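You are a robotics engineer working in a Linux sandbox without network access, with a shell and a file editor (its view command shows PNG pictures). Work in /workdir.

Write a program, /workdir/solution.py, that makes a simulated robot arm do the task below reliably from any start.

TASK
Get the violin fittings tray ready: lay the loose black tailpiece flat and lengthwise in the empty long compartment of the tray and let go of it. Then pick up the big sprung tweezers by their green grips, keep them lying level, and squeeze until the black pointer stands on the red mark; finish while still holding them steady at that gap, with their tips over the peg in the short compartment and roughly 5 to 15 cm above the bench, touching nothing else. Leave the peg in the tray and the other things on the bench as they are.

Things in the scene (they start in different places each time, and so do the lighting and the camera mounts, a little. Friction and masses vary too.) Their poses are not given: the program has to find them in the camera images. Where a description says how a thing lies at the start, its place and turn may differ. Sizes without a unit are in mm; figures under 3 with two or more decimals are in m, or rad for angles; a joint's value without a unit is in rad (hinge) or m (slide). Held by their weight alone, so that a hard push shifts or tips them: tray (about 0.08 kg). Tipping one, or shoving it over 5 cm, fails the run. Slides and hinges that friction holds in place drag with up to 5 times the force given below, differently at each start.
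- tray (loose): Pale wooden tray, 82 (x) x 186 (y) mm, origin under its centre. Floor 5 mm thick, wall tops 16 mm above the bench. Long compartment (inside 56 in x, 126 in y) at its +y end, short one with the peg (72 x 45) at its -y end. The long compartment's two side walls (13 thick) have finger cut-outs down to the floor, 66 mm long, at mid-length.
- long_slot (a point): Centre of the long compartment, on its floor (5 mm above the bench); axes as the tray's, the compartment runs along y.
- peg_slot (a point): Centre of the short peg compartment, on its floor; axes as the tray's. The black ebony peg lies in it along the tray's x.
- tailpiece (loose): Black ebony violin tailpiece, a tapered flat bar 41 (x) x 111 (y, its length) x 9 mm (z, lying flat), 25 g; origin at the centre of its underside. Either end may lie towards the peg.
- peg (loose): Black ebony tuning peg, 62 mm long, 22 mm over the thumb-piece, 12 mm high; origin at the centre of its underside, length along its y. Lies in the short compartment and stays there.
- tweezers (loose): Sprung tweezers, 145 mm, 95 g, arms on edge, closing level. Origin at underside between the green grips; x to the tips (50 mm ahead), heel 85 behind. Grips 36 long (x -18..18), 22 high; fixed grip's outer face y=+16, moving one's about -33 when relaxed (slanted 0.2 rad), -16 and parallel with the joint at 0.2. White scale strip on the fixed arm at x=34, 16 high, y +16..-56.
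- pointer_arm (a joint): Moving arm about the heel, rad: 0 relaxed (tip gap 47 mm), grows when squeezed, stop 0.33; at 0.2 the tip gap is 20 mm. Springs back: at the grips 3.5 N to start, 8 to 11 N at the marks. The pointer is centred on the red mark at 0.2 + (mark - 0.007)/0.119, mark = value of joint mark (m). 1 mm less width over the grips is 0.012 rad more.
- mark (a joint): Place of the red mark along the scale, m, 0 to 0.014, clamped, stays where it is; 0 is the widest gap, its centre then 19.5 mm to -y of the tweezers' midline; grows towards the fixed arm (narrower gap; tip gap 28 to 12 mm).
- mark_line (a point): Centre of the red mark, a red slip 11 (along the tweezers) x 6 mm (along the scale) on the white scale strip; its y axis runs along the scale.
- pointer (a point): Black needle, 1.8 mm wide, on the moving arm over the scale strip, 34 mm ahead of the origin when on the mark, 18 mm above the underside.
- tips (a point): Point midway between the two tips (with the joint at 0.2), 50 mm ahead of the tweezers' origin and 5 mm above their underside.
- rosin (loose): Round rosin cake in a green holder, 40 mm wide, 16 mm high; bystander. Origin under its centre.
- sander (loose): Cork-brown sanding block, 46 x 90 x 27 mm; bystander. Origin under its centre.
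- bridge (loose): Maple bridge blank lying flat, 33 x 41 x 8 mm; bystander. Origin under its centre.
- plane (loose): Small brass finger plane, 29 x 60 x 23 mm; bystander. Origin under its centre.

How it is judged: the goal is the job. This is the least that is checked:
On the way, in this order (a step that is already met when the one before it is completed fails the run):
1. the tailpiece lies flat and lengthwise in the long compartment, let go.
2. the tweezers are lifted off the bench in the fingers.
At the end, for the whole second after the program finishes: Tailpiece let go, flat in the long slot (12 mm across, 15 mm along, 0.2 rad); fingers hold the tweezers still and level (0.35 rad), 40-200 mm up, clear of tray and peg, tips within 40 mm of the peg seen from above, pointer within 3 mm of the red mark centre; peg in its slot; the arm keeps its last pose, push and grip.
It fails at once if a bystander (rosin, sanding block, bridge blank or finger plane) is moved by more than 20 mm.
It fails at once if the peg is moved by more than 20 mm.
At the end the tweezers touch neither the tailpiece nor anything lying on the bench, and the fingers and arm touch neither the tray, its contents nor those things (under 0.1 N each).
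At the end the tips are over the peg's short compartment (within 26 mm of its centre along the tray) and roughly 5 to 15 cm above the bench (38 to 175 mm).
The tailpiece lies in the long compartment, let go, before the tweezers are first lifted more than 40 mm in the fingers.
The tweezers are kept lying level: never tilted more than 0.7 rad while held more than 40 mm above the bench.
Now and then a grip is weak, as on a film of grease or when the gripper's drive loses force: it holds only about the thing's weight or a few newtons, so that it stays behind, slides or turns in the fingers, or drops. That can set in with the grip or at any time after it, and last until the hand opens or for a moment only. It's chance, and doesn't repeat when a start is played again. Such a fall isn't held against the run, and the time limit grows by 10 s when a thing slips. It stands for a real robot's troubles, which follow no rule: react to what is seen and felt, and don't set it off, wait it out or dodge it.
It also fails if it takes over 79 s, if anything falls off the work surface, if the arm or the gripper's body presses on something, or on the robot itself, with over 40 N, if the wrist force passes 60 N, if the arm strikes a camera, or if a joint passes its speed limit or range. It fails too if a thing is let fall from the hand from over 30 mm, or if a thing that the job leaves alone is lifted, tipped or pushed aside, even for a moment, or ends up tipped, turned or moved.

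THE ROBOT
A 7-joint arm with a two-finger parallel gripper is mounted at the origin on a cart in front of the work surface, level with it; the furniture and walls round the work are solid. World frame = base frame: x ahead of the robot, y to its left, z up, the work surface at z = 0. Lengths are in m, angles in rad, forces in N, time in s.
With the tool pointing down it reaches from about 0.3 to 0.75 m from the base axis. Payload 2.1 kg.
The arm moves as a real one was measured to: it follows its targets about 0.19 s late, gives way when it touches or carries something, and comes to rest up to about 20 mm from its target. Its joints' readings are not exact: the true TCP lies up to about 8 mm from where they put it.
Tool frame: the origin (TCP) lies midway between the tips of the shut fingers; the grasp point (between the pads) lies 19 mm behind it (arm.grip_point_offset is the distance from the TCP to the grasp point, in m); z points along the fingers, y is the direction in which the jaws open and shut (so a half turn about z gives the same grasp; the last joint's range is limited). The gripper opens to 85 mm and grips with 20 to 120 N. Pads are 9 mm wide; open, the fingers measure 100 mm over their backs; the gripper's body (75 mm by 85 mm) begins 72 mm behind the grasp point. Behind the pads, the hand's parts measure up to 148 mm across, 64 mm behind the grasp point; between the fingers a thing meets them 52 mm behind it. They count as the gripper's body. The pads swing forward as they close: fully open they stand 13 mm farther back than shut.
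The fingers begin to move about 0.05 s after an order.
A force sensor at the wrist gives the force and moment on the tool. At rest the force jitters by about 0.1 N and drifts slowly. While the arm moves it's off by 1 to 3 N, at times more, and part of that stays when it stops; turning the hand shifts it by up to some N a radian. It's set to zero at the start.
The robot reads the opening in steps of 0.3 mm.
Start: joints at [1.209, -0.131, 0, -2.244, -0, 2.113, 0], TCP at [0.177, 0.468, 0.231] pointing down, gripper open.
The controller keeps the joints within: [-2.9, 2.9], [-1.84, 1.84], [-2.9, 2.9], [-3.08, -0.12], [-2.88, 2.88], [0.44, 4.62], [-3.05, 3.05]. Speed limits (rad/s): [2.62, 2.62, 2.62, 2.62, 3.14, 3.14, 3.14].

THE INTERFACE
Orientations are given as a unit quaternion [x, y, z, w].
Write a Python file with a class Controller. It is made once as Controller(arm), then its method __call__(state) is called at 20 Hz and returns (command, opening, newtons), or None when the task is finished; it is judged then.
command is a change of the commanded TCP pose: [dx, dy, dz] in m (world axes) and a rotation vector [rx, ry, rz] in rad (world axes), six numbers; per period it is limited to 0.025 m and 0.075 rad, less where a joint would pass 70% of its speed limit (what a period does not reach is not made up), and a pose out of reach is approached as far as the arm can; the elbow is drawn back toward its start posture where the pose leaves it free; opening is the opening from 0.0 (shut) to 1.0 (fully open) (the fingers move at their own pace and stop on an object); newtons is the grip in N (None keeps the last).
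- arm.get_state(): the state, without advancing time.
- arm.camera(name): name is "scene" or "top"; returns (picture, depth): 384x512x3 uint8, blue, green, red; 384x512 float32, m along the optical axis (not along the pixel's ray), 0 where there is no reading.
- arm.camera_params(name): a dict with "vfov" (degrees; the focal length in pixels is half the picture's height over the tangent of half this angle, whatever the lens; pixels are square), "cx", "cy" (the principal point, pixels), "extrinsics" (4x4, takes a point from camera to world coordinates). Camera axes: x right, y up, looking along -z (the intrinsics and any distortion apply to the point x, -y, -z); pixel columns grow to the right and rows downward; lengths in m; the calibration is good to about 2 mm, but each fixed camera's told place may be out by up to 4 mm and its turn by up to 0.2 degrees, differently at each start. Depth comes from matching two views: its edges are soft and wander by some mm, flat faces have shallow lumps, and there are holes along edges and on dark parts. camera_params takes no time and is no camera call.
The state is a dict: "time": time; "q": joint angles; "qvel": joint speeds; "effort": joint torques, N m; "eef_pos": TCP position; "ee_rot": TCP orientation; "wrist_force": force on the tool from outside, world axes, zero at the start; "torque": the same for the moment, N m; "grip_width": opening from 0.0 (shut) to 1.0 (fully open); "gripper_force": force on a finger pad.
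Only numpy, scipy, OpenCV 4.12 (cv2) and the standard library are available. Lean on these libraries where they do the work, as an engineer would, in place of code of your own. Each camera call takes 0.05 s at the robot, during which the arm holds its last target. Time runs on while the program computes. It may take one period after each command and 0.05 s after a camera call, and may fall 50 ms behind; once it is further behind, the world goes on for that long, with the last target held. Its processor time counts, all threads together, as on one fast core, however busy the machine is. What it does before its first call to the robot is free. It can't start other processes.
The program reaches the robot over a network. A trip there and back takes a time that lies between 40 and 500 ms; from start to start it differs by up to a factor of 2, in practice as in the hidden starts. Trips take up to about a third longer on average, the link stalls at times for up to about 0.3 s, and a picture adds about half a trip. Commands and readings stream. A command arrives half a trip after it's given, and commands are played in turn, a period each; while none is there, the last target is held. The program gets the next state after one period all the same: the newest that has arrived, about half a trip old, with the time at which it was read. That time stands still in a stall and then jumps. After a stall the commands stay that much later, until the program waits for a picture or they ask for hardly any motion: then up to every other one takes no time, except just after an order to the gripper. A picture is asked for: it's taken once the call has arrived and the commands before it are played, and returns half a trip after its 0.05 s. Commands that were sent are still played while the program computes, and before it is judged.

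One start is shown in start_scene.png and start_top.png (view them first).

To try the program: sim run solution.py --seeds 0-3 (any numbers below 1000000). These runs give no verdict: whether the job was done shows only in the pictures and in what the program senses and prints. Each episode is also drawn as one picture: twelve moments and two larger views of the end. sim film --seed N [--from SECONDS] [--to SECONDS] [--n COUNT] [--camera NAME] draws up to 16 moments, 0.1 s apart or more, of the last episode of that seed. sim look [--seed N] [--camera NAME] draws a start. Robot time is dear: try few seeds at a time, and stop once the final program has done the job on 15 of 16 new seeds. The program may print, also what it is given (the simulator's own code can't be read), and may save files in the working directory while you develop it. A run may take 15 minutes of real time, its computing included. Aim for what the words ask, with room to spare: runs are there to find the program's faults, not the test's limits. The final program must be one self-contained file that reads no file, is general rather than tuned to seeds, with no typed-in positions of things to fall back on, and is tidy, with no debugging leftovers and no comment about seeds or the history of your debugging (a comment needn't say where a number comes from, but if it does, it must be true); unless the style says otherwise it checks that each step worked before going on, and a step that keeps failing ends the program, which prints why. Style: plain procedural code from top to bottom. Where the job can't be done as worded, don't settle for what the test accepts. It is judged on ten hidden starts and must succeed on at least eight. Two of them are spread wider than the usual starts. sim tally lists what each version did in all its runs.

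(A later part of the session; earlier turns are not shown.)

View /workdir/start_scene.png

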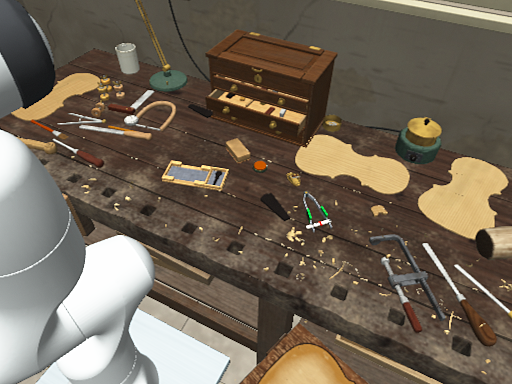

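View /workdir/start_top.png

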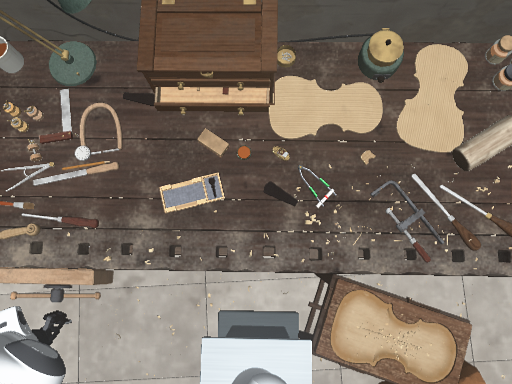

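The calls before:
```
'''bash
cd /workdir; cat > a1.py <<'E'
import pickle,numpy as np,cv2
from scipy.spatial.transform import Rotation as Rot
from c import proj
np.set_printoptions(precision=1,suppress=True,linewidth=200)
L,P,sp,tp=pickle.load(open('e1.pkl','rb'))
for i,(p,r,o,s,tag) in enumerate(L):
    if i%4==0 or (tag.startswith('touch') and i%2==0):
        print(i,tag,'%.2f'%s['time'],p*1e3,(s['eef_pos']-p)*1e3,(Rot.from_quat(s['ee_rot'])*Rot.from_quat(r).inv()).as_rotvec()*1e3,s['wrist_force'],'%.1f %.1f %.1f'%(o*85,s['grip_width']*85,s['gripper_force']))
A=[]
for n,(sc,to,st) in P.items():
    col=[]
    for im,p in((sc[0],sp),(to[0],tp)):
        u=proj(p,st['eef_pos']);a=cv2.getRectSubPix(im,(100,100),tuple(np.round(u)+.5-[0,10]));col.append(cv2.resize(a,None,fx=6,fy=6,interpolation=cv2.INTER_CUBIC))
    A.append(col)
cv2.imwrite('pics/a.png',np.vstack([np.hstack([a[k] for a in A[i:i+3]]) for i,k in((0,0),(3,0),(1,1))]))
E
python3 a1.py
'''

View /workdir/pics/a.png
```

```text
0 go 0.00 [177.1 467.1 228.1] [-0.2  0.3  0.1] [-0.   0.   0.6] [0. 0. 0.] 85.0 84.9 0.0
4 go 0.11 [182.3 460.8 226.4] [-5.5  6.5  1.7] [-0.   0.1 14. ] [ 0.2 -0.1  0. ] 85.0 84.9 0.0
8 go 0.30 [194.5 446.5 222.7] [-17.6  20.8   5.5] [-0.2  0.2 44.8] [-0.2 -0.1  0. ] 85.0 84.9 0.0
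12 go 0.50 [213.  424.5 216.9] [-35.2  42.5  11.2] [-0.3  0.7 90. ] [-0.3  0.6  0.6] 85.0 84.9 0.0
16 go 0.71 [237.4 395.7 209.4] [-50.3  64.1  15.3] [ -6.6   6.  128.8] [-0.6  0.6 -0.8] 85.0 84.9 0.0
20 go 0.90 [266.7 360.9 200.3] [-63.1  81.6  17. ] [-18.5  16.8 158.2] [-0.2  0.9  0. ] 85.0 84.9 0.0
24 go 1.10 [300.  321.5 189.9] [-72.4  95.4  20.4] [-21.1  20.  180.7] [-1.1  0.5 -0.2] 85.0 84.9 0.0
28 go 1.31 [336.1 278.7 178.7] [-78.5 103.4  23.7] [-20.9  19.7 194.2] [-0.6  0.9  1.3] 85.0 84.9 0.0
32 go 1.51 [373.9 234.  167. ] [-83.4 108.7  26. ] [-18.9  20.  208.2] [-0.3  0.6  0.4] 85.0 84.9 0.0
36 go 1.70 [412.  188.9 155.2] [-87.5 112.2  27.7] [-15.8  20.1 219.5] [-1.1 -0.3 -0.5] 85.0 84.9 0.0
40 go 1.90 [449.1 144.9 143.7] [-89.5 109.9  30.1] [ -7.8  17.8 219.8] [0.5 0.5 0.9] 85.0 84.9 0.0
44 go 2.10 [483.9 103.6 132.9] [-90.1 104.7  32.6] [  2.7  12.  212.7] [0.1 0.5 0.4] 85.0 84.9 0.0
48 go 2.30 [515.4  66.4 123.1] [-89.3  94.2  29.1] [  0.3   5.6 201.8] [0.8 0.4 0. ] 85.0 84.9 0.0
52 go 2.51 [542.4  34.4 114.8] [-81.8  81.7  26.6] [ -2.3   3.6 178. ] [-0.5  1.1  0.5] 85.0 84.9 0.0
56 go 2.70 [563.9   8.9 108.1] [-72.7  71.2  24.1] [ -1.5   4.4 152.6] [-0.3 -0.7  0.8] 85.0 84.9 0.0
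60 go 2.90 [579.3  -9.3 103.3] [-59.3  55.8  19.4] [ -2.8   6.  117.7] [-0.7  0.4 -0.2] 85.0 84.9 0.0
64 go 3.10 [588.  -19.7 100.6] [-42.7  36.4  13.7] [-7.4  3.6 77.5] [-0.3 -0.3 -0.2] 85.0 84.9 0.0
68 go 3.31 [590. -22. 100.] [-23.8  15.4   7.1] [-12.7  -1.1  34. ] [-0.4  0.6 -0.4] 85.0 84.9 0.0
72 go 3.50 [590. -22. 100.] [-10.7   2.6   2.1] [-15.9  -4.6   8.3] [-0.2  0.2 -0.7] 85.0 84.9 0.0
76 go 3.71 [590. -22. 100.] [-3.6 -2.8 -0.9] [-15.5  -6.3  -0.5] [-0.   0.1 -0.7] 85.0 84.9 0.0
80 go 3.90 [590. -22. 100.] [-2.  -1.2 -1.4] [-9.5 -7.2  0. ] [-0.8  0.3  0.2] 85.0 84.9 0.0
84 go 4.11 [590. -22. 100.] [-1.4  0.6 -1.8] [-2.8 -7.3  0.4] [ 0.1  0.5 -0.4] 85.0 84.9 0.0
88 go 4.31 [590. -22. 100.] [-1.2  1.6 -2.3] [ 3.  -7.1  0. ] [-0.3  0.  -0.2] 85.0 84.9 0.0
92 go 4.50 [590. -22. 100.] [-1.   1.7 -2.7] [ 5.  -6.6  2.7] [-0.4  0.2  0.2] 85.0 84.9 0.0
96 go 4.70 [590. -22. 100.] [-0.8  1.6 -3. ] [ 5.8 -6.   6.5] [-0.8 -0.1 -0.3] 85.0 84.9 0.0
100 down 4.90 [590.  -22.   91.8] [-0.7  1.5  4.9] [ 6.5 -5.5 10.2] [-0.5  0.1  0.4] 59.5 84.9 0.0
104 down 5.10 [590.  -22.   63.6] [-0.6  1.4 32.9] [ 7.1 -5.2 13.5] [-0.4  0.4 -0.3] 59.5 84.9 0.0
108 down 5.30 [590.  -22.   38.7] [-0.8  1.6 57. ] [ 8.6 -3.7 14.9] [-0.3 -0.   0.8] 59.5 59.6 0.0
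112 down 5.50 [590. -22.  35.] [-2.2  1.7 47.9] [ 9.3  5.1 14.7] [-0.4 -0.5  0.9] 59.5 59.6 0.0
116 down 5.71 [590. -22.  35.] [-1.5  0.4 16.5] [ 2.8  8.9 15.5] [-0.5 -0.1 -1.7] 59.5 59.6 0.0
120 down 5.90 [590. -22.  35.] [-3.2  0.1 -3.5] [ 0.7 15.7 16.1] [-0.7  0.6 -1. ] 59.5 59.6 0.0
124 down 6.10 [590. -22.  35.] [-3.   0.6 -4.9] [ 3.7 15.3 15.3] [-0.5  0.3  0.4] 59.5 59.6 0.0
128 down 6.30 [590. -22.  35.] [-2.9  0.7 -5.1] [ 5.6 14.9 14.8] [-0.5  0.1 -0.1] 59.5 59.6 0.0
132 touch 7.49 [590. -22.  33.] [-2.8  0.8 -3.5] [ 6.3 15.1 14.6] [-0.3  0.2 -0.1] 59.5 59.6 0.0
134 touch 7.59 [590. -22.  31.] [-2.8  0.8 -1.5] [ 6.3 15.  14.7] [-0.4  0.1  0. ] 59.5 59.6 0.0
136 touch 7.69 [590. -22.  29.] [-2.8  0.8  0.5] [ 6.3 15.  14.6] [-0.5  0.1 -0.1] 59.5 59.6 0.0
138 touch 7.79 [590. -22.  27.] [-2.8  0.8  2.5] [ 6.3 15.  14.6] [-0.5  0.  -0. ] 59.5 59.6 0.0
140 touch 7.89 [590. -22.  25.] [-2.7  0.9  4.5] [ 6.3 14.7 14.7] [-0.3  0.   0. ] 59.5 59.6 0.0
142 touch 8.00 [590. -22.  23.] [-2.5  1.1  6.5] [ 6.6 14.1 14.7] [-0.2  0.2  0.4] 59.5 59.6 0.0
144 touch 8.09 [590. -22.  21.] [-2.4  1.1  8.5] [ 6.9 13.5 14.7] [-0.3 -0.   0.5] 59.5 59.6 0.0
146 touch 8.20 [590. -22.  19.] [-2.1  1.1 10.3] [ 7.2 12.8 14.7] [-0.1  0.4  0.2] 59.5 59.6 0.0
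148 touch 8.29 [590. -22.  17.] [-2.   1.1 11.5] [ 7.3 12.3 14.6] [-0.7  0.2  0.7] 59.5 59.6 0.0
150 touch 8.40 [590. -22.  15.] [-2.   1.  11.6] [ 7.2 12.1 14.6] [-0.1  0.2  0.3] 59.5 59.6 0.0
152 touch 8.49 [590. -22.  13.] [-2.   1.  11.6] [ 7.1 12.2 14.5] [ 0.   0.3 -0.1] 59.5 59.6 0.0
154 touch 8.59 [590. -22.  11.] [-2.1  1.  11.2] [ 6.9 12.4 14.6] [-0.3  0.3 -0. ] 59.5 59.6 0.0
156 touch 8.69 [590. -22.   9.] [-2.2  0.9 10.9] [ 6.8 12.5 14.5] [-0.5 -0.  -0.2] 59.5 59.6 0.0
158 touch 8.79 [590. -22.   7.] [-2.3  0.9 10.8] [ 6.6 12.6 14.6] [-0.2  0.5 -0.1] 59.5 59.6 0.0
160 touch 8.89 [590. -22.   5.] [-2.3  0.9 10.8] [ 6.5 12.6 14.5] [-0.4 -0.2  0.1] 59.5 59.6 0.0
162 touch 8.99 [590. -22.   3.] [-2.4  0.9 10.8] [ 6.4 12.6 14.5] [-0.3  0.4 -0.2] 59.5 59.6 0.0
164 touch 9.09 [590. -22.   1.] [-2.5  0.9 10.9] [ 6.3 12.6 14.5] [-0.3 -0.1 -0.2] 59.5 59.6 0.0
166 touch 9.20 [590. -22.  -1.] [-2.6  0.9 10.7] [ 6.2 12.6 14.5] [-0.1  0.3  0.4] 59.5 59.6 0.0
168 touch 9.29 [590. -22.  -3.] [-2.6  0.8 10.9] [ 6.1 12.6 14.5] [-0.5  1.1  0.1] 59.5 59.6 0.0
170 touch 9.39 [590. -22.  -5.] [-2.7  0.8 10.9] [ 6.  12.5 14.5] [-0.6  0.2 -0.2] 59.5 59.6 0.0
172 touch 9.49 [590. -22.  -7.] [-2.8  0.8 10.9] [ 5.9 12.5 14.5] [-0.2  0.3 -0.3] 59.5 59.6 0.0
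174 touch 9.59 [590. -22.  -9.] [-3.   0.8 10.8] [ 5.7 12.5 14.5] [-0.3  0.4  0.3] 59.5 59.6 0.0
176 touch 9.70 [590. -22. -11.] [-3.1  0.8 10.6] [ 5.6 12.6 14.5] [-0.1  0.2  0.3] 59.5 59.6 0.0
178 touch 9.80 [590. -22. -13.] [-3.1  0.7 10.8] [ 5.3 12.2 14.5] [-3.9  0.2 10.7] 59.5 59.6 5.8
180 touch 9.90 [590. -22. -13.] [-3.1  0.7 10.8] [ 4.8 12.2 12.6] [-3.1  0.1  5.8] 59.5 59.6 3.0
182 touch 10.00 [590. -22. -13.] [-3.1  0.7 10.8] [ 4.6 12.2 12.2] [-2.8  0.3  5.5] 59.5 59.6 2.9
184 touch 10.09 [590. -22. -13.] [-3.1  0.7 10.8] [ 4.7 12.3 12.2] [-2.7  0.4  6. ] 59.5 59.6 3.0
186 touch 10.19 [590. -22. -13.] [-3.1  0.7 10.8] [ 4.7 12.3 12.2] [-2.9  0.5  6.3] 59.5 59.6 3.2
188 touch 10.29 [590. -22. -13.] [-3.1  0.7 10.8] [ 4.8 12.3 12.1] [-2.7  0.3  6.7] 59.5 59.6 3.4
190 touch 10.39 [590. -22. -13.] [-3.2  0.7 10.7] [ 4.7 12.3 12. ] [-3.1  0.3  6.7] 59.5 59.6 3.5
192 back 10.49 [590.  -22.  -11.2] [-3.1  0.7  9. ] [ 4.6 12.3 12. ] [-3.3  0.3  7. ] 59.5 59.6 3.6
196 back 10.69 [590.  -22.   -2.8] [-3.1  0.7  0.5] [ 4.5 12.3 11.9] [-3.1  0.3  7.3] 59.5 59.6 3.7
200 back 10.89 [590. -22.  -1.] [-3.2  0.7 -1.3] [ 4.4 12.4 11.8] [-3.1  0.5  7.6] 59.5 59.6 3.9
204 back 11.09 [590. -22.  -1.] [-3.1  0.7 -1.2] [ 4.2 12.2 11.8] [-2.9  0.2  4.9] 59.5 59.6 2.5
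208 back 11.29 [590. -22.  -1.] [-3.1  0.7 -1.2] [ 4.4 12.1 11.9] [-2.4  0.1  4.5] 59.5 59.6 2.2
212 back 11.49 [590. -22.  -1.] [-3.1  0.7 -1.1] [ 4.5 12.1 11.8] [-2.7  0.3  4.2] 59.5 59.6 2.2
216 close 11.69 [590. -22.  -1.] [-3.1  0.7 -1.2] [ 4.5 12.2 11.9] [-2.8  0.3  4.3] 0.0 59.6 2.2
220 close 11.89 [590. -22.  -1.] [-3.1  0.7 -1.2] [ 4.5 12.2 11.9] [-2.4  0.2  4.3] 0.0 59.6 2.2
224 close 12.09 [590. -22.  -1.] [-0.  -9.6  2.8] [-4.7  4.7  6.6] [-3.4 -2.6 11.9] 0.0 31.5 25.1
228 close 12.29 [590. -22.  -1.] [ 0.3 -9.5  3.1] [-4.1  4.1  6.7] [-0.3 -3.   3.5] 0.0 30.8 30.7
232 close 12.49 [590. -22.  -1.] [ 0.3 -9.5  3.1] [-4.1  4.   6.7] [-0.4 -3.   3.5] 0.0 30.8 30.7
236 lift 12.69 [590.  -22.    5.7] [ 0.3 -9.5 -3.7] [-4.1  4.1  6.7] [-0.6 -2.9  3.6] 0.0 30.8 30.7
240 lift 12.89 [590.  -22.   31.2] [  0.2  -9.5 -29.1] [-4.1  4.1  6.7] [-0.4 -3.3  3.2] 0.0 30.8 30.6
244 lift 13.09 [590.  -22.   61.2] [  0.4  -9.4 -59.1] [-4.1  3.9  7. ] [-0.4 -1.6  1.3] 0.0 30.8 30.3
248 lift 13.29 [590.  -22.   78.2] [  3.7  -2.2 -70.3] [ 0.7 -5.5 14.7] [-0.   0.9 -1.1] 0.0 30.8 29.9
252 go2 13.49 [589.8 -18.   78.9] [  7.6  -3.8 -44.9] [  3.6 -12.   -3. ] [-1.2 -0.4 -0.6] 0.0 30.8 29.9
256 go2 13.70 [588.8  -0.5  78.4] [  9.6 -20.7 -12.4] [  6.2 -16.5 -87.9] [-0.5 -0.1 -0.5] 0.0 30.8 29.9
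260 go2 13.90 [587.1  29.5  77.7] [ 11.6 -49.8  -1.2] [   8.6  -19.3 -232.7] [-0.4 -0.1  0.1] 0.0 30.8 29.9
264 go2 14.10 [584.8  69.7  76.7] [ 13.3 -78.5  -0.7] [   9.7  -16.7 -389.8] [-0.5 -0.4 -0. ] 0.0 30.8 29.9
268 go2 14.30 [582.1 116.6  75.5] [ 14.7 -98.8  -0.3] [  13.7  -12.8 -501.9] [ 0.1 -0.7 -0.3] 0.0 30.8 29.9
272 go2 14.49 [579.3 166.6  74.2] [  14.7 -111.9    0.8] [  16.9   -9.9 -578.8] [-0.1  0.9 -0.8] 0.0 30.8 29.9
276 go2 14.69 [576.5 215.5  72.9] [  11.6 -114.8    2.3] [  19.6   -8.3 -603.3] [ 0.4 -0.6 -0.3] 0.0 30.8 29.9
280 go2 14.90 [574.  259.5  71.8] [   4.8 -107.7    2. ] [  20.4   -6.6 -570.1] [ 0.2 -0.7 -0.2] 0.0 30.8 29.9
284 go2 15.09 [572.  294.9  70.9] [  1.5 -95.9   2.3] [  20.9   -5.4 -511.8] [-0.  -0.6  0.8] 0.0 30.8 29.9
288 go2 15.30 [570.6 318.9  70.3] [ -1.1 -72.4   1.9] [  20.4   -3.5 -394.9] [-0.4  1.1 -1.1] 0.0 30.8 29.9
292 go2 15.50 [570.  329.6  70. ] [ -3.1 -44.7   0.7] [  19.9   -1.9 -257.5] [ 0.7  0.6 -0.7] 0.0 30.8 29.9
296 go2 15.69 [570. 330.  70.] [ -4.2 -17.9  -0.8] [  19.5   -0.9 -125.2] [ 0.1  0.9 -1.2] 0.0 30.8 29.9
300 go2 15.89 [570. 330.  70.] [-4.6 -0.5 -2.1] [ 21.6   1.  -43.7] [ 0.   0.8 -1.1] 0.0 30.8 29.9
304 go2 16.09 [570. 330.  70.] [-3.2  3.7 -2.9] [ 19.8  -0.5 -18.5] [-0.1  0.  -0.4] 0.0 30.8 29.9
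308 go2 16.30 [570. 330.  70.] [-0.6  0.7 -3.4] [ 11.8  -5.7 -12.5] [ 0.2  0.8 -0.3] 0.0 30.8 29.9
312 go2 16.49 [570. 330.  70.] [ 0.1 -0.1 -3.9] [  7.6  -7.5 -10.4] [-0.1  0.4 -0. ] 0.0 30.8 29.9
316 steps 17.68 [571.5 330.   70. ] [-1.1  0.4 -4.7] [ 5.6 -6.8 -9.4] [-0.2  0.5 -0.3] 0.0 30.8 29.9
320 steps 17.88 [574.8 330.   70. ] [-4.4  0.4 -4.7] [ 5.6 -6.8 -9.5] [0.2 0.4 0.1] 0.0 30.8 29.9
324 steps 18.08 [575. 330.  70.] [-4.1  0.2 -4.6] [ 6.  -6.9 -9.6] [ 0.3  0.4 -0.3] 0.0 30.8 29.9
328 steps 18.29 [575. 330.  70.] [-1.6 -0.5 -3.2] [ 6.3 -8.9 -9.8] [ 0.5  0.2 -0.5] 0.0 30.8 29.9
332 steps 18.48 [575. 330.  70.] [-0.1 -0.8 -2.5] [  6.4  -9.5 -10. ] [ 0.   0.3 -0.2] 0.0 30.8 29.9
336 steps 18.68 [576.5 330.   70. ] [-1.8 -0.5 -2.8] [ 6.1 -9.1 -9.8] [ 0.4  0.3 -0.2] 0.0 30.8 29.9
340 steps 18.88 [579.8 330.   70. ] [-5.1 -0.4 -3. ] [ 5.7 -8.8 -9.7] [ 0.4  0.2 -0.4] 0.0 30.8 29.9
344 steps 19.08 [580. 330.  70.] [-4.8 -0.5 -3. ] [ 5.6 -9.  -9.6] [ 0.2 -0.  -0.3] 0.0 30.8 29.9
348 steps 19.28 [580. 330.  70.] [-2.3 -0.8 -2.4] [ 5.5 -9.4 -9.8] [ 0.6  0.4 -0.6] 0.0 30.8 29.9
352 steps 19.49 [580. 330.  70.] [-0.3 -0.9 -2.7] [  5.7  -9.5 -10. ] [ 0.6  0.1 -0.2] 0.0 30.8 29.9
356 steps 19.69 [578.5 330.   70. ] [ 1.4 -0.6 -3. ] [ 5.6 -9.3 -9.9] [ 0. -0.  0.] 0.0 30.8 29.9
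360 steps 19.88 [575.2 330.   70. ] [ 4.6 -0.4 -3. ] [ 5.5 -9.3 -9.8] [ 0.2  0.1 -0.4] 0.0 30.8 29.9
364 steps 20.08 [575. 330.  70.] [ 4.7 -0.2 -3.1] [ 5.4 -9.1 -9.9] [-0.1  0.  -0.4] 0.0 30.8 29.9
368 steps 20.28 [575. 330.  70.] [ 3.9  1.  -3.3] [ 5.5 -8.7 -9.6] [-0.   0.3 -0.5] 0.0 30.8 29.9
372 steps 20.48 [575. 330.  70.] [ 3.3  2.  -3.4] [ 5.4 -8.6 -9.4] [ 0.4  0.4 -0.7] 0.0 30.8 29.9
376 steps 20.68 [573.5 330.   70. ] [ 4.9  1.8 -3.4] [ 5.2 -8.5 -9.6] [ 0.4  0.1 -0.1] 0.0 30.8 29.9
380 steps 20.88 [570.2 330.   70. ] [ 8.3  1.6 -3.5] [ 5.  -8.4 -9.7] [ 0.2 -0.  -0.3] 0.0 30.8 29.9
384 steps 21.09 [570. 330.  70.] [ 8.2  1.9 -3.6] [ 5.  -8.2 -9.7] [ 0.4 -0.1 -0.3] 0.0 30.8 29.9
388 steps 21.29 [570. 330.  70.] [ 7.4  3.3 -3.6] [ 5.2 -8.  -8.8] [ 0.5  0.6 -0.2] 0.0 30.8 29.9
392 steps 21.48 [570. 330.  70.] [ 6.9  4.2 -3.7] [ 5.1 -7.9 -8.4] [ 0.1  0.6 -0.3] 0.0 30.8 29.9
396 steps 21.69 [570.  331.5  70. ] [ 7.   2.4 -3.7] [ 4.8 -8.  -9.2] [0.1 0.7 0.1] 0.0 30.8 29.9
400 steps 21.88 [570.  334.8  70. ] [ 7.  -1.  -3.8] [ 4.7 -7.9 -9.5] [ 0.4  0.6 -0.1] 0.0 30.8 29.9
404 steps 22.09 [570. 335.  70.] [ 6.8 -0.8 -3.8] [ 4.7 -7.8 -9.4] [ 0.4  0.5 -0.1] 0.0 30.8 29.9
408 steps 22.28 [570. 335.  70.] [ 5.5  1.4 -3.8] [ 5.1 -7.5 -6.7] [0.5 0.2 0.1] 0.0 30.8 29.9
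412 steps 22.48 [570. 335.  70.] [ 4.5  3.  -3.8] [ 5.2 -7.5 -4.8] [ 0.5  0.5 -0.2] 0.0 30.8 29.9
416 steps 22.68 [570.  333.5  70. ] [ 4.7  4.2 -3.9] [ 4.8 -7.6 -5.9] [0.3 0.3 0.1] 0.0 30.8 29.9
420 steps 22.88 [570.  330.2  70. ] [ 4.8  7.2 -3.9] [ 4.7 -7.6 -6.9] [ 0.4  0.7 -0.1] 0.0 30.8 29.9
424 steps 23.08 [570. 330.  70.] [ 5.   7.1 -3.9] [ 4.5 -7.7 -7.8] [ 0.4  1.1 -0.1] 0.0 30.8 29.9
428 steps 23.28 [570. 330.  70.] [ 6.2  5.  -3.9] [ 3.6 -8.1 -8.9] [0.  0.7 0.2] 0.0 30.8 29.9
432 steps 23.49 [570. 330.  70.] [ 7.   3.6 -4. ] [ 3.3 -8.3 -9.4] [ 0.5  0.2 -0.1] 0.0 30.8 29.9
436 back2 23.68 [570.8 321.2  69.2] [ 6.2 12.4 -3.2] [ 3.5 -8.1  2. ] [ 0.2  0.7 -0.4] 0.0 30.8 29.9
440 back2 23.88 [573.9 285.   66.1] [ 3.  48.7 -0.1] [ 3.7 -8.  49.2] [ 0.4  0.6 -0.3] 0.0 30.8 29.9
444 back2 24.08 [578.7 230.   61.3] [ -1.4 101.5   4. ] [  2.4  -6.8 116.8] [ 0.   1.  -0.2] 0.0 30.8 29.9
448 back2 24.28 [583.8 171.   56.2] [ -4.5 138.6   3.4] [ -9.6   5.5 164.5] [ 0.8  1.1 -0.2] 0.0 30.8 29.9
452 back2 24.49 [587.9 123.8  52.1] [ -2.  133.3   1.8] [-16.6  17.9 162.9] [ 1.8  1.4 -0.6] 0.0 30.8 29.9
456 back2 24.69 [589.9 101.   50.1] [ 3.  91.2 -0.5] [-16.7  20.5 115.6] [ 0.6  0.7 -1.1] 0.0 30.8 29.9
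460 back2 24.88 [590. 100.  50.] [ 5.3 37.4 -4. ] [-15.9  23.   49.8] [ 0.5 -0.5 -0.6] 0.0 30.8 29.9
464 back2 25.08 [590. 100.  50.] [ 5.3  2.8 -6.5] [-14.5  24.8   5. ] [ 1.1 -0.4  0.3] 0.0 30.8 29.9
468 back2 25.29 [590. 100.  49.] [ 4.5 -4.  -6.1] [-13.9  25.5  -5.3] [ 0.5  0.4 -0. ] 0.0 30.8 29.9
472 back2 25.49 [590. 100.  45.] [ 4.1 -2.1 -1.8] [-12.6  25.4  -2.7] [ 0.3  0.3 -0.6] 0.0 30.8 29.9
476 back2 25.68 [590. 100.  41.] [ 3.9 -1.   2.1] [-11.9  25.2  -1.2] [ 0.5  0.3 -0.3] 0.0 30.8 29.9
480 back2 25.89 [590. 100.  37.] [ 2.9 -0.3  4.6] [-10.   24.5  -0.5] [ 0.2  0.6 -0.4] 0.0 30.8 29.9
484 back2 26.08 [590. 100.  33.] [ 1.5 -0.2  6.5] [-7.6 24.3 -1.2] [ 0.5 -0.  -0.2] 0.0 30.8 29.9
488 back2 26.28 [590. 100.  29.] [ 0.2 -0.2  8.5] [-5.3 23.9 -1.8] [ 0.4  0.1 -0.4] 0.0 30.8 29.9
492 back2 26.49 [590. 100.  25.] [-0.9  0.1 10.2] [-3.2 23.5 -2.1] [ 0.2  0.2 -0.7] 0.0 30.8 29.9
496 back2 26.68 [590. 100.  21.] [-1.3  0.3 10.6] [-1.9 23.5 -2.3] [0.3 0.4 0.2] 0.0 30.8 29.9
500 back2 26.89 [590. 100.  17.] [-1.4  0.4 10.1] [-0.7 23.7 -2.6] [-0.1  0.4 -0.2] 0.0 30.8 29.9
504 back2 27.08 [590. 100.  13.] [-1.5  0.6 10.1] [ 0.2 23.9 -2.9] [ 0.3 -0.  -0.1] 0.0 30.8 29.9
508 back2 27.28 [590. 100.   9.] [-1.6  0.8 10.1] [ 1.2 24.  -3.1] [-0.1  0.1 -0.5] 0.0 30.8 29.9
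512 back2 27.49 [590. 100.   5.] [-1.7  0.9  9.9] [ 2.2 24.  -3.3] [-0.   0.1 -0.3] 0.0 30.8 29.9
516 back2 27.68 [590. 100.   1.] [-1.8  1.  10. ] [ 2.9 24.1 -3.6] [ 0.1 -0.1  0.3] 0.0 30.8 29.9
520 back2 27.88 [590. 100.  -3.] [-2.   1.1 10. ] [ 3.6 24.2 -3.8] [ 0.6  0.4 -0.4] 0.0 30.8 29.9
524 back2 28.08 [590. 100.  -7.] [-2.2  1.2  9.9] [ 4.3 24.2 -4. ] [0.6 0.4 0.3] 0.0 30.8 30.0
528 back2 28.29 [590. 100.  -8.] [-2.1  1.2 10.6] [ 4.6 23.7 -3.3] [-2.8 -0.6  6.5] 0.0 30.8 34.4
532 back2 28.48 [590. 100.  -8.] [-2.2  1.2 10.5] [ 4.8 24.  -2.7] [-2.7 -0.4  7.4] 0.0 30.8 34.9
536 back2 28.69 [590. 100.  -8.] [-2.2  1.2 10.5] [ 5. 24. -2.] [-2.7 -0.5  7.7] 0.0 30.8 35.2
540 back2 28.89 [590. 100.  -8.] [-2.2  1.1 10.5] [ 5.1 24.1 -1.3] [-2.6 -0.2  8.1] 85.0 30.8 35.3
544 back2 29.08 [590. 100.  -8.] [-2.2  1.1 10.5] [ 5.2 24.1 -0.7] [-2.5 -0.3  8.5] 85.0 30.8 35.5
548 back2 29.28 [590.  100.   -5.6] [-7.6  1.5  4.8] [ 5.  31.5  1.2] [0.2 0.5 0.6] 85.0 59.2 0.0
552 back2 29.48 [590. 100.  42.] [ -5.8   0.6 -49.5] [ 4.6 24.4  0.6] [ 0.2  0.5 -0. ] 85.0 84.9 0.0
556 back2 29.68 [590.  100.   89.6] [ -5.8   0.3 -98.4] [ 4.5 24.3  0.7] [-0.5  0.1  0.8] 85.0 84.9 0.5
560 go3 29.88 [588.3  93.3  91.7] [  3.3   8.4 -88.2] [ 7.1  7.8 12. ] [ 0.4  0.4 -2. ] 85.0 84.9 0.0
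564 go3 30.09 [581.3  64.9  90.6] [ 17.2  39.1 -32.8] [12.1  1.1 55.1] [0.8 1.2 0.2] 85.0 84.9 0.0
568 go3 30.29 [569.9  18.6  88.6] [29.8 83.9  5.9] [ 16.4 -11.8 118. ] [0.3 0.6 2.6] 85.0 84.9 0.0
572 go3 30.48 [555.8 -38.1  86.3] [ 37.6 123.6   3.7] [ 14.7   1.5 172.6] [0.9 1.5 0.3] 85.0 84.9 0.0
576 go3 30.68 [541.5 -96.   83.9] [ 40.9 139.3  -2.9] [  8.   25.2 188.8] [0.8 1.4 0. ] 85.0 84.9 0.0
580 go3 30.89 [ 529.2 -145.7   81.9] [ 40.5 128.1  -2.4] [  0.5  29.5 176.7] [0.  0.5 1.4] 85.0 84.9 0.0
584 go3 31.08 [ 520.9 -179.2   80.5] [ 32.8 101.4  -1.4] [ -4.6  31.  146.9] [ 1.4  0.  -0.4] 85.0 84.9 0.0
588 go3 31.29 [ 518. -191.   80.] [18.6 56.1 -2.2] [-3.7 31.7 84.8] [0.4 0.5 0.3] 85.0 84.9 0.0
592 go3 31.48 [ 518. -191.   73.] [ 6.5 17.9  4.1] [-1.6 31.5 29.1] [-0.1  0.1 -0. ] 85.0 84.9 0.0
596 go3 31.68 [ 518.  -191.    55.2] [-0.2 -1.9 22. ] [-0.2 30.7 -2. ] [-0.3 -0.8 -0.6] 85.0 84.9 0.0
600 go3 31.89 [ 518. -191.   35.] [-1.  -3.8 41.3] [-0.6 28.3 -5.9] [0.3 0.3 0.1] 85.0 84.9 0.0
604 go3 32.08 [ 518.  -191.    21.8] [-1.4 -0.7 45.8] [-0.  23.2 -3.6] [-0.1  0.1 -0.4] 85.0 84.9 0.0
608 go3 32.29 [ 518. -191.   20.] [-2.6 -0.  26.6] [-0.5 23.1 -5.8] [0.1 0.1 0.3] 85.0 84.9 0.0
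612 go3 32.48 [ 518. -191.   20.] [-3.6 -0.3  7.2] [-0.9 26.2 -6.8] [-0.6  0.4 -0.8] 85.0 84.9 0.0
616 go3 32.68 [ 518. -191.   20.] [-4.5  0.1 -2.1] [ 0.6 28.7 -7.1] [ 0.   0.1 -0.2] 85.0 84.9 0.0
620 touch2 33.88 [ 518. -191.   18.] [-3.8  1.2 -0.6] [ 7.8 25.  -9.2] [-0.2 -0.2  0.3] 85.0 84.9 0.0
622 touch2 33.98 [ 518. -191.   16.] [-3.9  1.2  1.3] [ 7.8 25.1 -9.2] [-0.1 -0.2  0.1] 85.0 84.9 0.0
624 touch2 34.08 [ 518. -191.   14.] [-3.9  1.2  3.4] [ 7.8 25.1 -9.2] [-0.3 -0.3  0.5] 85.0 84.9 0.0
626 touch2 34.17 [ 518. -191.   12.] [-3.9  1.2  5.3] [ 7.8 25.1 -9.2] [-0.3 -0.2  0.2] 85.0 84.9 0.0
628 touch2 34.27 [ 518. -191.   10.] [-3.7  1.3  7.4] [ 8.1 24.5 -9.2] [-0.3  0.   0.6] 85.0 84.9 0.0
630 touch2 34.38 [ 518. -191.    8.] [-3.4  1.5  9.3] [ 8.9 23.5 -9.2] [-0.3 -0.5  0.4] 85.0 84.9 0.0
632 touch2 34.48 [ 518. -191.    6.] [-3.1  1.7 10.8] [ 9.6 22.4 -9.5] [0.  0.  0.4] 85.0 84.9 0.0
634 touch2 34.58 [ 518. -191.    4.] [-3.   1.7 11.4] [10.3 21.5 -9.8] [-0.  -0.   0.8] 85.0 84.9 0.0
636 touch2 34.67 [ 518. -191.    2.] [-3.   1.8 11.5] [ 10.9  21.3 -10. ] [-0.2 -0.2  0.3] 85.0 84.9 0.0
638 touch2 34.77 [ 518. -191.    0.] [-3.1  1.9 11.2] [ 11.4  21.2 -10.2] [ 0.1 -0.2 -0. ] 85.0 84.9 0.0
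640 touch2 34.88 [ 518. -191.   -2.] [-3.2  2.1 10.6] [ 12.   21.2 -10.4] [ 0.1 -0.1 -0. ] 85.0 84.9 0.0
642 touch2 34.98 [ 518. -191.   -4.] [-3.3  2.2 10.6] [ 12.5  21.1 -10.5] [ 0.1 -0.2  0.7] 85.0 84.9 0.0
644 touch2 35.08 [ 518. -191.   -6.] [-3.4  2.4 10.4] [ 13.1  20.9 -10.7] [ 0.2 -0.   0.1] 85.0 84.9 0.0
646 touch2 35.18 [ 518. -191.   -8.] [-3.5  2.5 10.4] [ 13.5  20.6 -10.8] [-0.1 -0.2  0.2] 85.0 84.9 0.0
648 touch2 35.27 [ 518. -191.  -10.] [-3.5  2.6 10.6] [ 13.9  20.4 -11. ] [-0.1  0.2  0.1] 85.0 84.9 0.0
650 touch2 35.38 [ 518. -191.  -12.] [-3.6  2.7 10.5] [ 14.4  20.1 -11.2] [ 0.   0.2 -0.1] 85.0 84.9 0.0
652 touch2 35.48 [ 518. -191.  -14.] [-3.7  2.8 10.6] [ 14.8  20.  -11.4] [0.1 0.3 0.7] 85.0 84.9 0.0
654 touch2 35.58 [ 518. -191.  -16.] [-3.8  2.9 10.5] [ 15.2  19.8 -11.4] [-0.1 -0.1  0.1] 85.0 84.9 0.0
656 touch2 35.67 [ 518. -191.  -18.] [-4.   3.  10.6] [ 15.2  19.7 -11.1] [0.1 0.2 0.2] 85.0 84.9 0.0
658 touch2 35.78 [ 518. -191.  -20.] [-4.   2.9 10.6] [ 15.   19.3 -10.5] [-4.2  1.3 11.2] 85.0 84.9 5.9
660 touch2 35.88 [ 518. -191.  -20.] [-4.   2.9 10.6] [ 15.1  19.1 -10. ] [-4.6  2.   8. ] 85.0 84.9 3.8
662 touch2 35.98 [ 518. -191.  -20.] [-4.   2.9 10.6] [15.4 19.1 -9.5] [-4.6  2.1  8.4] 85.0 84.9 4.1
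664 touch2 36.08 [ 518. -191.  -20.] [-4.   2.9 10.5] [15.7 19.  -9. ] [-4.7  1.8  9.2] 85.0 84.9 4.4
666 touch2 36.17 [ 518. -191.  -20.] [-4.1  2.9 10.5] [15.9 19.  -8.6] [-4.9  1.9  9.6] 85.0 84.9 4.6
668 touch2 36.27 [ 518. -191.  -20.] [-4.1  2.9 10.5] [16.1 19.  -8.1] [-5.2  2.  10. ] 85.0 84.9 4.8
670 touch2 36.38 [ 518. -191.  -20.] [-4.1  2.9 10.5] [16.2 19.  -7.5] [-5.2  2.1 10.8] 85.0 84.9 5.1
672 touch2 36.48 [ 518.  -191.   -17.1] [-4.1  2.8  7.5] [16.2 19.  -6.9] [-5.3  2.1 10.7] 85.0 84.9 5.2
674 touch2 36.58 [ 518. -191.  -10.] [-4.1  2.8  0.5] [16.3 19.  -6.2] [-5.1  1.9 11. ] 85.0 84.9 5.4
676 touch2 36.67 [ 518.  -191.    -2.9] [-4.2  2.8 -6.6] [16.4 19.1 -5.7] [-5.2  2.  11.4] 85.0 84.9 5.6
678 touch2 36.77 [ 518. -191.   -0.] [-4.2  2.8 -9.6] [16.4 19.1 -5.2] [-5.1  2.1 11.6] 85.0 84.9 5.7
680 touch2 36.88 [ 518. -191.   -0.] [-4.2  2.7 -9.5] [16.3 19.  -4.6] [-4.9  1.9 10.2] 85.0 84.9 4.9
682 touch2 36.98 [ 518. -191.   -0.] [-4.1  2.6 -9.3] [16.  18.8 -3.7] [-4.1  1.3  6.3] 85.0 84.9 2.9
684 touch2 37.08 [ 518. -191.   -0.] [-4.   2.6 -9.2] [15.7 18.7 -2.7] [-0.8  0.3  1.7] 85.0 84.9 0.5
686 touch2 37.18 [ 518. -191.   -0.] [-3.2  2.2 -8.7] [14.9 17.4 -1.8] [0.  0.4 0.1] 85.0 84.9 0.0
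688 touch2 37.27 [ 518. -191.   -0.] [-2.3  1.9 -8.1] [14.3 15.9 -1.3] [0.1 0.3 0.4] 85.0 84.9 0.0
690 touch2 37.38 [ 518. -191.   -0.] [-1.8  1.6 -7.8] [14.  15.  -0.9] [ 0.4  0.4 -0.1] 85.0 84.9 0.0
692 squeeze 37.48 [ 518. -191.   -0.] [-1.8  1.6 -7.8] [14.  14.9 -0.6] [0.2 0.2 0. ] 51.0 84.9 0.0
696 squeeze 37.67 [ 518. -191.   -0.] [-1.8  1.5 -7.8] [14.2 14.9  0.2] [ 0.3  0.3 -0.1] 51.0 84.9 0.0
700 squeeze 37.88 [ 518. -191.   -0.] [ 3.8 -0.9 -3.4] [9.  1.6 0.8] [ 2.6 -1.4  2.9] 51.0 64.3 1.2
704 squeeze 38.08 [ 518. -191.   -0.] [ 6.7 -2.2 -0.6] [ 7.  -4.5  1. ] [ 1.  -0.4  1.6] 42.5 51.1 0.9
708 squeeze 38.27 [ 518. -191.   -0.] [ 7.8 -2.6  0.1] [ 6.  -7.   1.8] [ 3.3 -1.   4.9] 42.5 45.3 6.8
712 squeeze 38.48 [ 518. -191.   -0.] [ 8.1 -2.8  0.6] [ 5.9 -8.   1.9] [ 0.4 -0.7  4.5] 38.2 42.6 6.8
716 squeeze 38.67 [ 518. -191.   -0.] [ 8.1 -2.8  0.6] [ 6.1 -8.   2.1] [ 0.5 -0.4  4.5] 38.2 42.6 6.8
720 squeeze 38.88 [ 518. -191.   -0.] [ 8.4 -2.9  1.2] [ 5.8 -9.   2.6] [-0.1 -0.1  5.2] 38.2 38.6 8.2
724 squeeze 39.08 [ 518. -191.   -0.] [ 8.4 -2.9  1.1] [ 6.  -9.   2.8] [-0.3 -0.3  5. ] 34.0 38.6 8.1
728 squeeze 39.27 [ 518. -191.   -0.] [ 8.6 -3.   1.7] [ 5.8 -9.9  3.2] [ 0.  -0.2  0.8] 34.0 34.5 9.4
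732 squeeze 39.48 [ 518. -191.   -0.] [ 8.5 -3.   1.6] [ 5.9 -9.8  3.6] [-0.2 -0.1  4.9] 32.0 34.2 9.7
736 squeeze 39.68 [ 518. -191.   -0.] [ 8.5 -3.   1.6] [ 6.1 -9.8  3.9] [-0.3  0.1  5.2] 32.0 34.2 9.7
740 squeeze 39.88 [ 518. -191.   -0.] [ 8.6 -3.   1.8] [  6.  -10.1   4.1] [-0.9  0.1  5.4] 32.0 32.1 10.6
744 lift2 40.08 [ 518.  -191.     9.5] [ 8.6 -3.  -7.7] [  6.1 -10.1   4.4] [-0.8 -0.   5.4] 32.0 32.1 10.6
748 lift2 40.27 [ 518.  -191.    34.5] [  8.6  -3.  -32.7] [  6.2 -10.2   4.6] [-0.5 -0.3  5.4] 32.0 32.1 10.7
752 lift2 40.48 [ 518.  -191.    65.5] [  8.7  -3.  -63.4] [  6.  -10.3   5.3] [ 0.  -0.1 -0.2] 32.0 32.1 10.0
756 lift2 40.67 [ 518.  -191.    90.5] [  7.2  -1.7 -82.2] [ 9.3 -3.5  6.9] [-0.3 -0.4 -2.4] 32.0 32.1 10.1
760 lift2 40.88 [ 518. -191.  100.] [  7.4  -1.  -64.2] [12.4 -1.7  8.4] [-0.5  0.7 -0.5] 32.0 32.1 10.1
764 lift2 41.08 [ 518. -191.  100.] [  7.2  -0.4 -29.7] [13.8 -5.6  9.7] [0.  0.5 0.2] 32.0 32.1 10.1
768 lift2 41.28 [ 518. -191.  100.] [ 6.4 -0.  -8. ] [13.7 -9.9 10.3] [0.6 0.5 0.4] 32.0 32.1 10.1
772 lift2 41.48 [ 518. -191.  100.] [ 6.1 -0.  -5.3] [ 13.6 -10.1  10.4] [-0.4 -0.2 -0.1] 32.0 32.1 10.1
776 lift2 42.67 [ 518.7 -181.9  100.2] [ 5.1 -9.2 -5.6] [13.6 -9.6 23.4] [ 0.   0.2 -0.6] 32.0 32.1 10.1
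780 lift2 42.88 [ 520.9 -155.4  100.9] [  3.  -35.7  -6.3] [13.4 -9.9 61.1] [-0.2 -0.  -0.5] 32.0 32.1 10.1
784 lift2 43.08 [ 524.3 -114.   102. ] [  0.4 -74.3  -7.4] [ 14.2 -10.2 114.1] [-0.2 -1.3 -0.9] 32.0 32.1 10.1
788 lift2 43.27 [528.6 -61.6 103.3] [  -0.6 -110.9  -10.2] [ 17.9  -7.4 160.1] [ 0.2 -0.9 -0.7] 32.0 32.1 10.1
792 lift2 43.48 [533.4  -3.  104.8] [  -0.4 -130.6  -13.2] [ 22.1  -0.6 191.6] [-0.4 -0.1  0.2] 32.0 32.1 10.1
796 lift2 43.67 [538.2  56.3 106.3] [  -0.8 -139.5  -12.9] [ 23.6   2.3 212.3] [ 0.6 -1.3 -0.2] 32.0 32.1 10.1
800 lift2 43.87 [542.7 110.8 107.7] [  -1.4 -134.4  -11.3] [ 23.1   1.9 211.7] [-0.4 -0.3 -0.5] 32.0 32.1 10.1
804 lift2 44.07 [546.3 155.3 108.9] [  -5.3 -117.8  -11.2] [ 21.7   2.4 192.4] [-0.2 -0.5 -0.2] 32.0 32.1 10.1
808 lift2 44.27 [548.8 185.8 109.6] [ -9.2 -91.6  -7.8] [ 18.8  -5.6 156.4] [-2.4  0.2 -0.6] 32.0 32.1 10.1
812 lift2 44.48 [550.  199.4 110. ] [ -8.6 -55.4  -2.3] [ 18.3 -14.8 104.3] [-0.3  0.5 -1. ] 32.0 32.1 10.1
816 lift2 44.67 [550. 200. 110.] [ -6.2 -22.1  -1.5] [ 19.3 -14.6  55.8] [-0.6  0.4 -1.1] 32.0 32.1 10.1
820 lift2 44.88 [550. 200. 110.] [-3.6 -0.1 -2.7] [ 21.8 -12.   25.9] [ 0.2  0.1 -0.9] 32.0 32.1 10.1
824 lift2 45.08 [550. 200. 110.] [-1.7  4.4 -3.7] [ 22.1 -10.7  19. ] [-0.4  0.4 -1.1] 32.0 32.1 10.1
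828 lift2 46.26 [548.3 197.3 112. ] [ 1.8  3.9 -5.9] [ 15.3 -12.9  17.7] [-0.4 -0.  -1. ] 32.0 32.1 10.1
832 lift2 46.47 [540.8 185.3 120.7] [  9.3  15.9 -14.5] [ 15.2 -13.   26.6] [-0.3  0.2 -0.4] 32.0 32.1 10.1
836 lift2 46.66 [527.7 164.4 135.8] [ 22.5  36.  -29.8] [ 14.  -12.8  41.3] [-0.8  0.3 -0.8] 32.0 32.1 10.1
840 lift2 46.87 [509.7 135.5 156.8] [ 41.1  58.4 -50.1] [ 8.9 -9.4 53.6] [ 0.2  0.7 -1.2] 32.0 32.1 10.1
844 lift2 47.06 [487.5 100.  182.5] [ 61.2  78.9 -66. ] [-0.5 -7.9 59.8] [ 0.1  1.2 -0.9] 32.0 32.1 10.1
848 lift2 47.27 [462.3  59.7 211.7] [ 73.2  93.4 -74.5] [-7.8 -5.6 61.2] [-0.1  0.7 -0.7] 32.0 32.1 10.1
852 lift2 47.46 [435.3  16.5 243. ] [ 81.5 102.9 -80.4] [-11.6  -1.8  68.3] [ 0.8 -0.   0.6] 32.0 32.1 10.1
856 lift2 47.66 [407.8 -27.5 274.9] [ 84.6 105.3 -82.1] [-13.4   3.3  70.6] [ 0.2 -0.2 -0.4] 32.0 32.1 10.1
860 lift2 47.87 [381.2 -70.1 305.8] [ 81.9 103.8 -78.9] [-3.3  8.9 65.7] [ 0.4  0.1 -0.1] 32.0 32.1 10.1
864 lift2 48.06 [ 356.6 -109.4  334.3] [ 78.1 101.3 -74.8] [ 7.  10.3 61.7] [ 1.3 -1.6 -0. ] 32.0 32.1 10.1
868 lift2 48.26 [ 335.4 -143.4  358.9] [ 69.6  90.9 -66.4] [10.   7.9 54.6] [-0.7 -0.5  0.1] 32.0 32.1 10.1
872 lift2 48.46 [ 318.5 -170.4  378.5] [ 56.9  77.5 -59.1] [12.7  2.  45.1] [-0.9 -0.8 -0.6] 32.0 32.1 10.1
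876 lift2 48.67 [ 306.8 -189.2  392.1] [ 42.   59.9 -47.3] [14.3 -4.6 32. ] [-0.7 -1.3 -1.7] 32.0 32.1 10.1
880 lift2 48.87 [ 300.8 -198.8  399.1] [ 29.1  40.5 -32.3] [ 14.4 -10.6  17.3] [-0.3 -0.   0.3] 32.0 32.1 10.1
884 lift2 49.06 [ 300. -200.  400.] [ 17.1  20.7 -17.7] [ 14.3 -13.5   2.3] [-0.1 -0.9  0.2] 32.0 32.1 10.1
888 lift2 49.27 [ 300. -200.  400.] [ 8.1  6.3 -7.3] [ 12.6 -16.4  -8.1] [-0.5 -0.3 -0.4] 32.0 32.1 10.1
892 lift2 49.46 [ 300. -200.  400.] [ 4.2 -0.2 -4.2] [  9.2 -17.9 -11.3] [-0.4 -0.5 -0.8] 32.0 32.1 10.1
```

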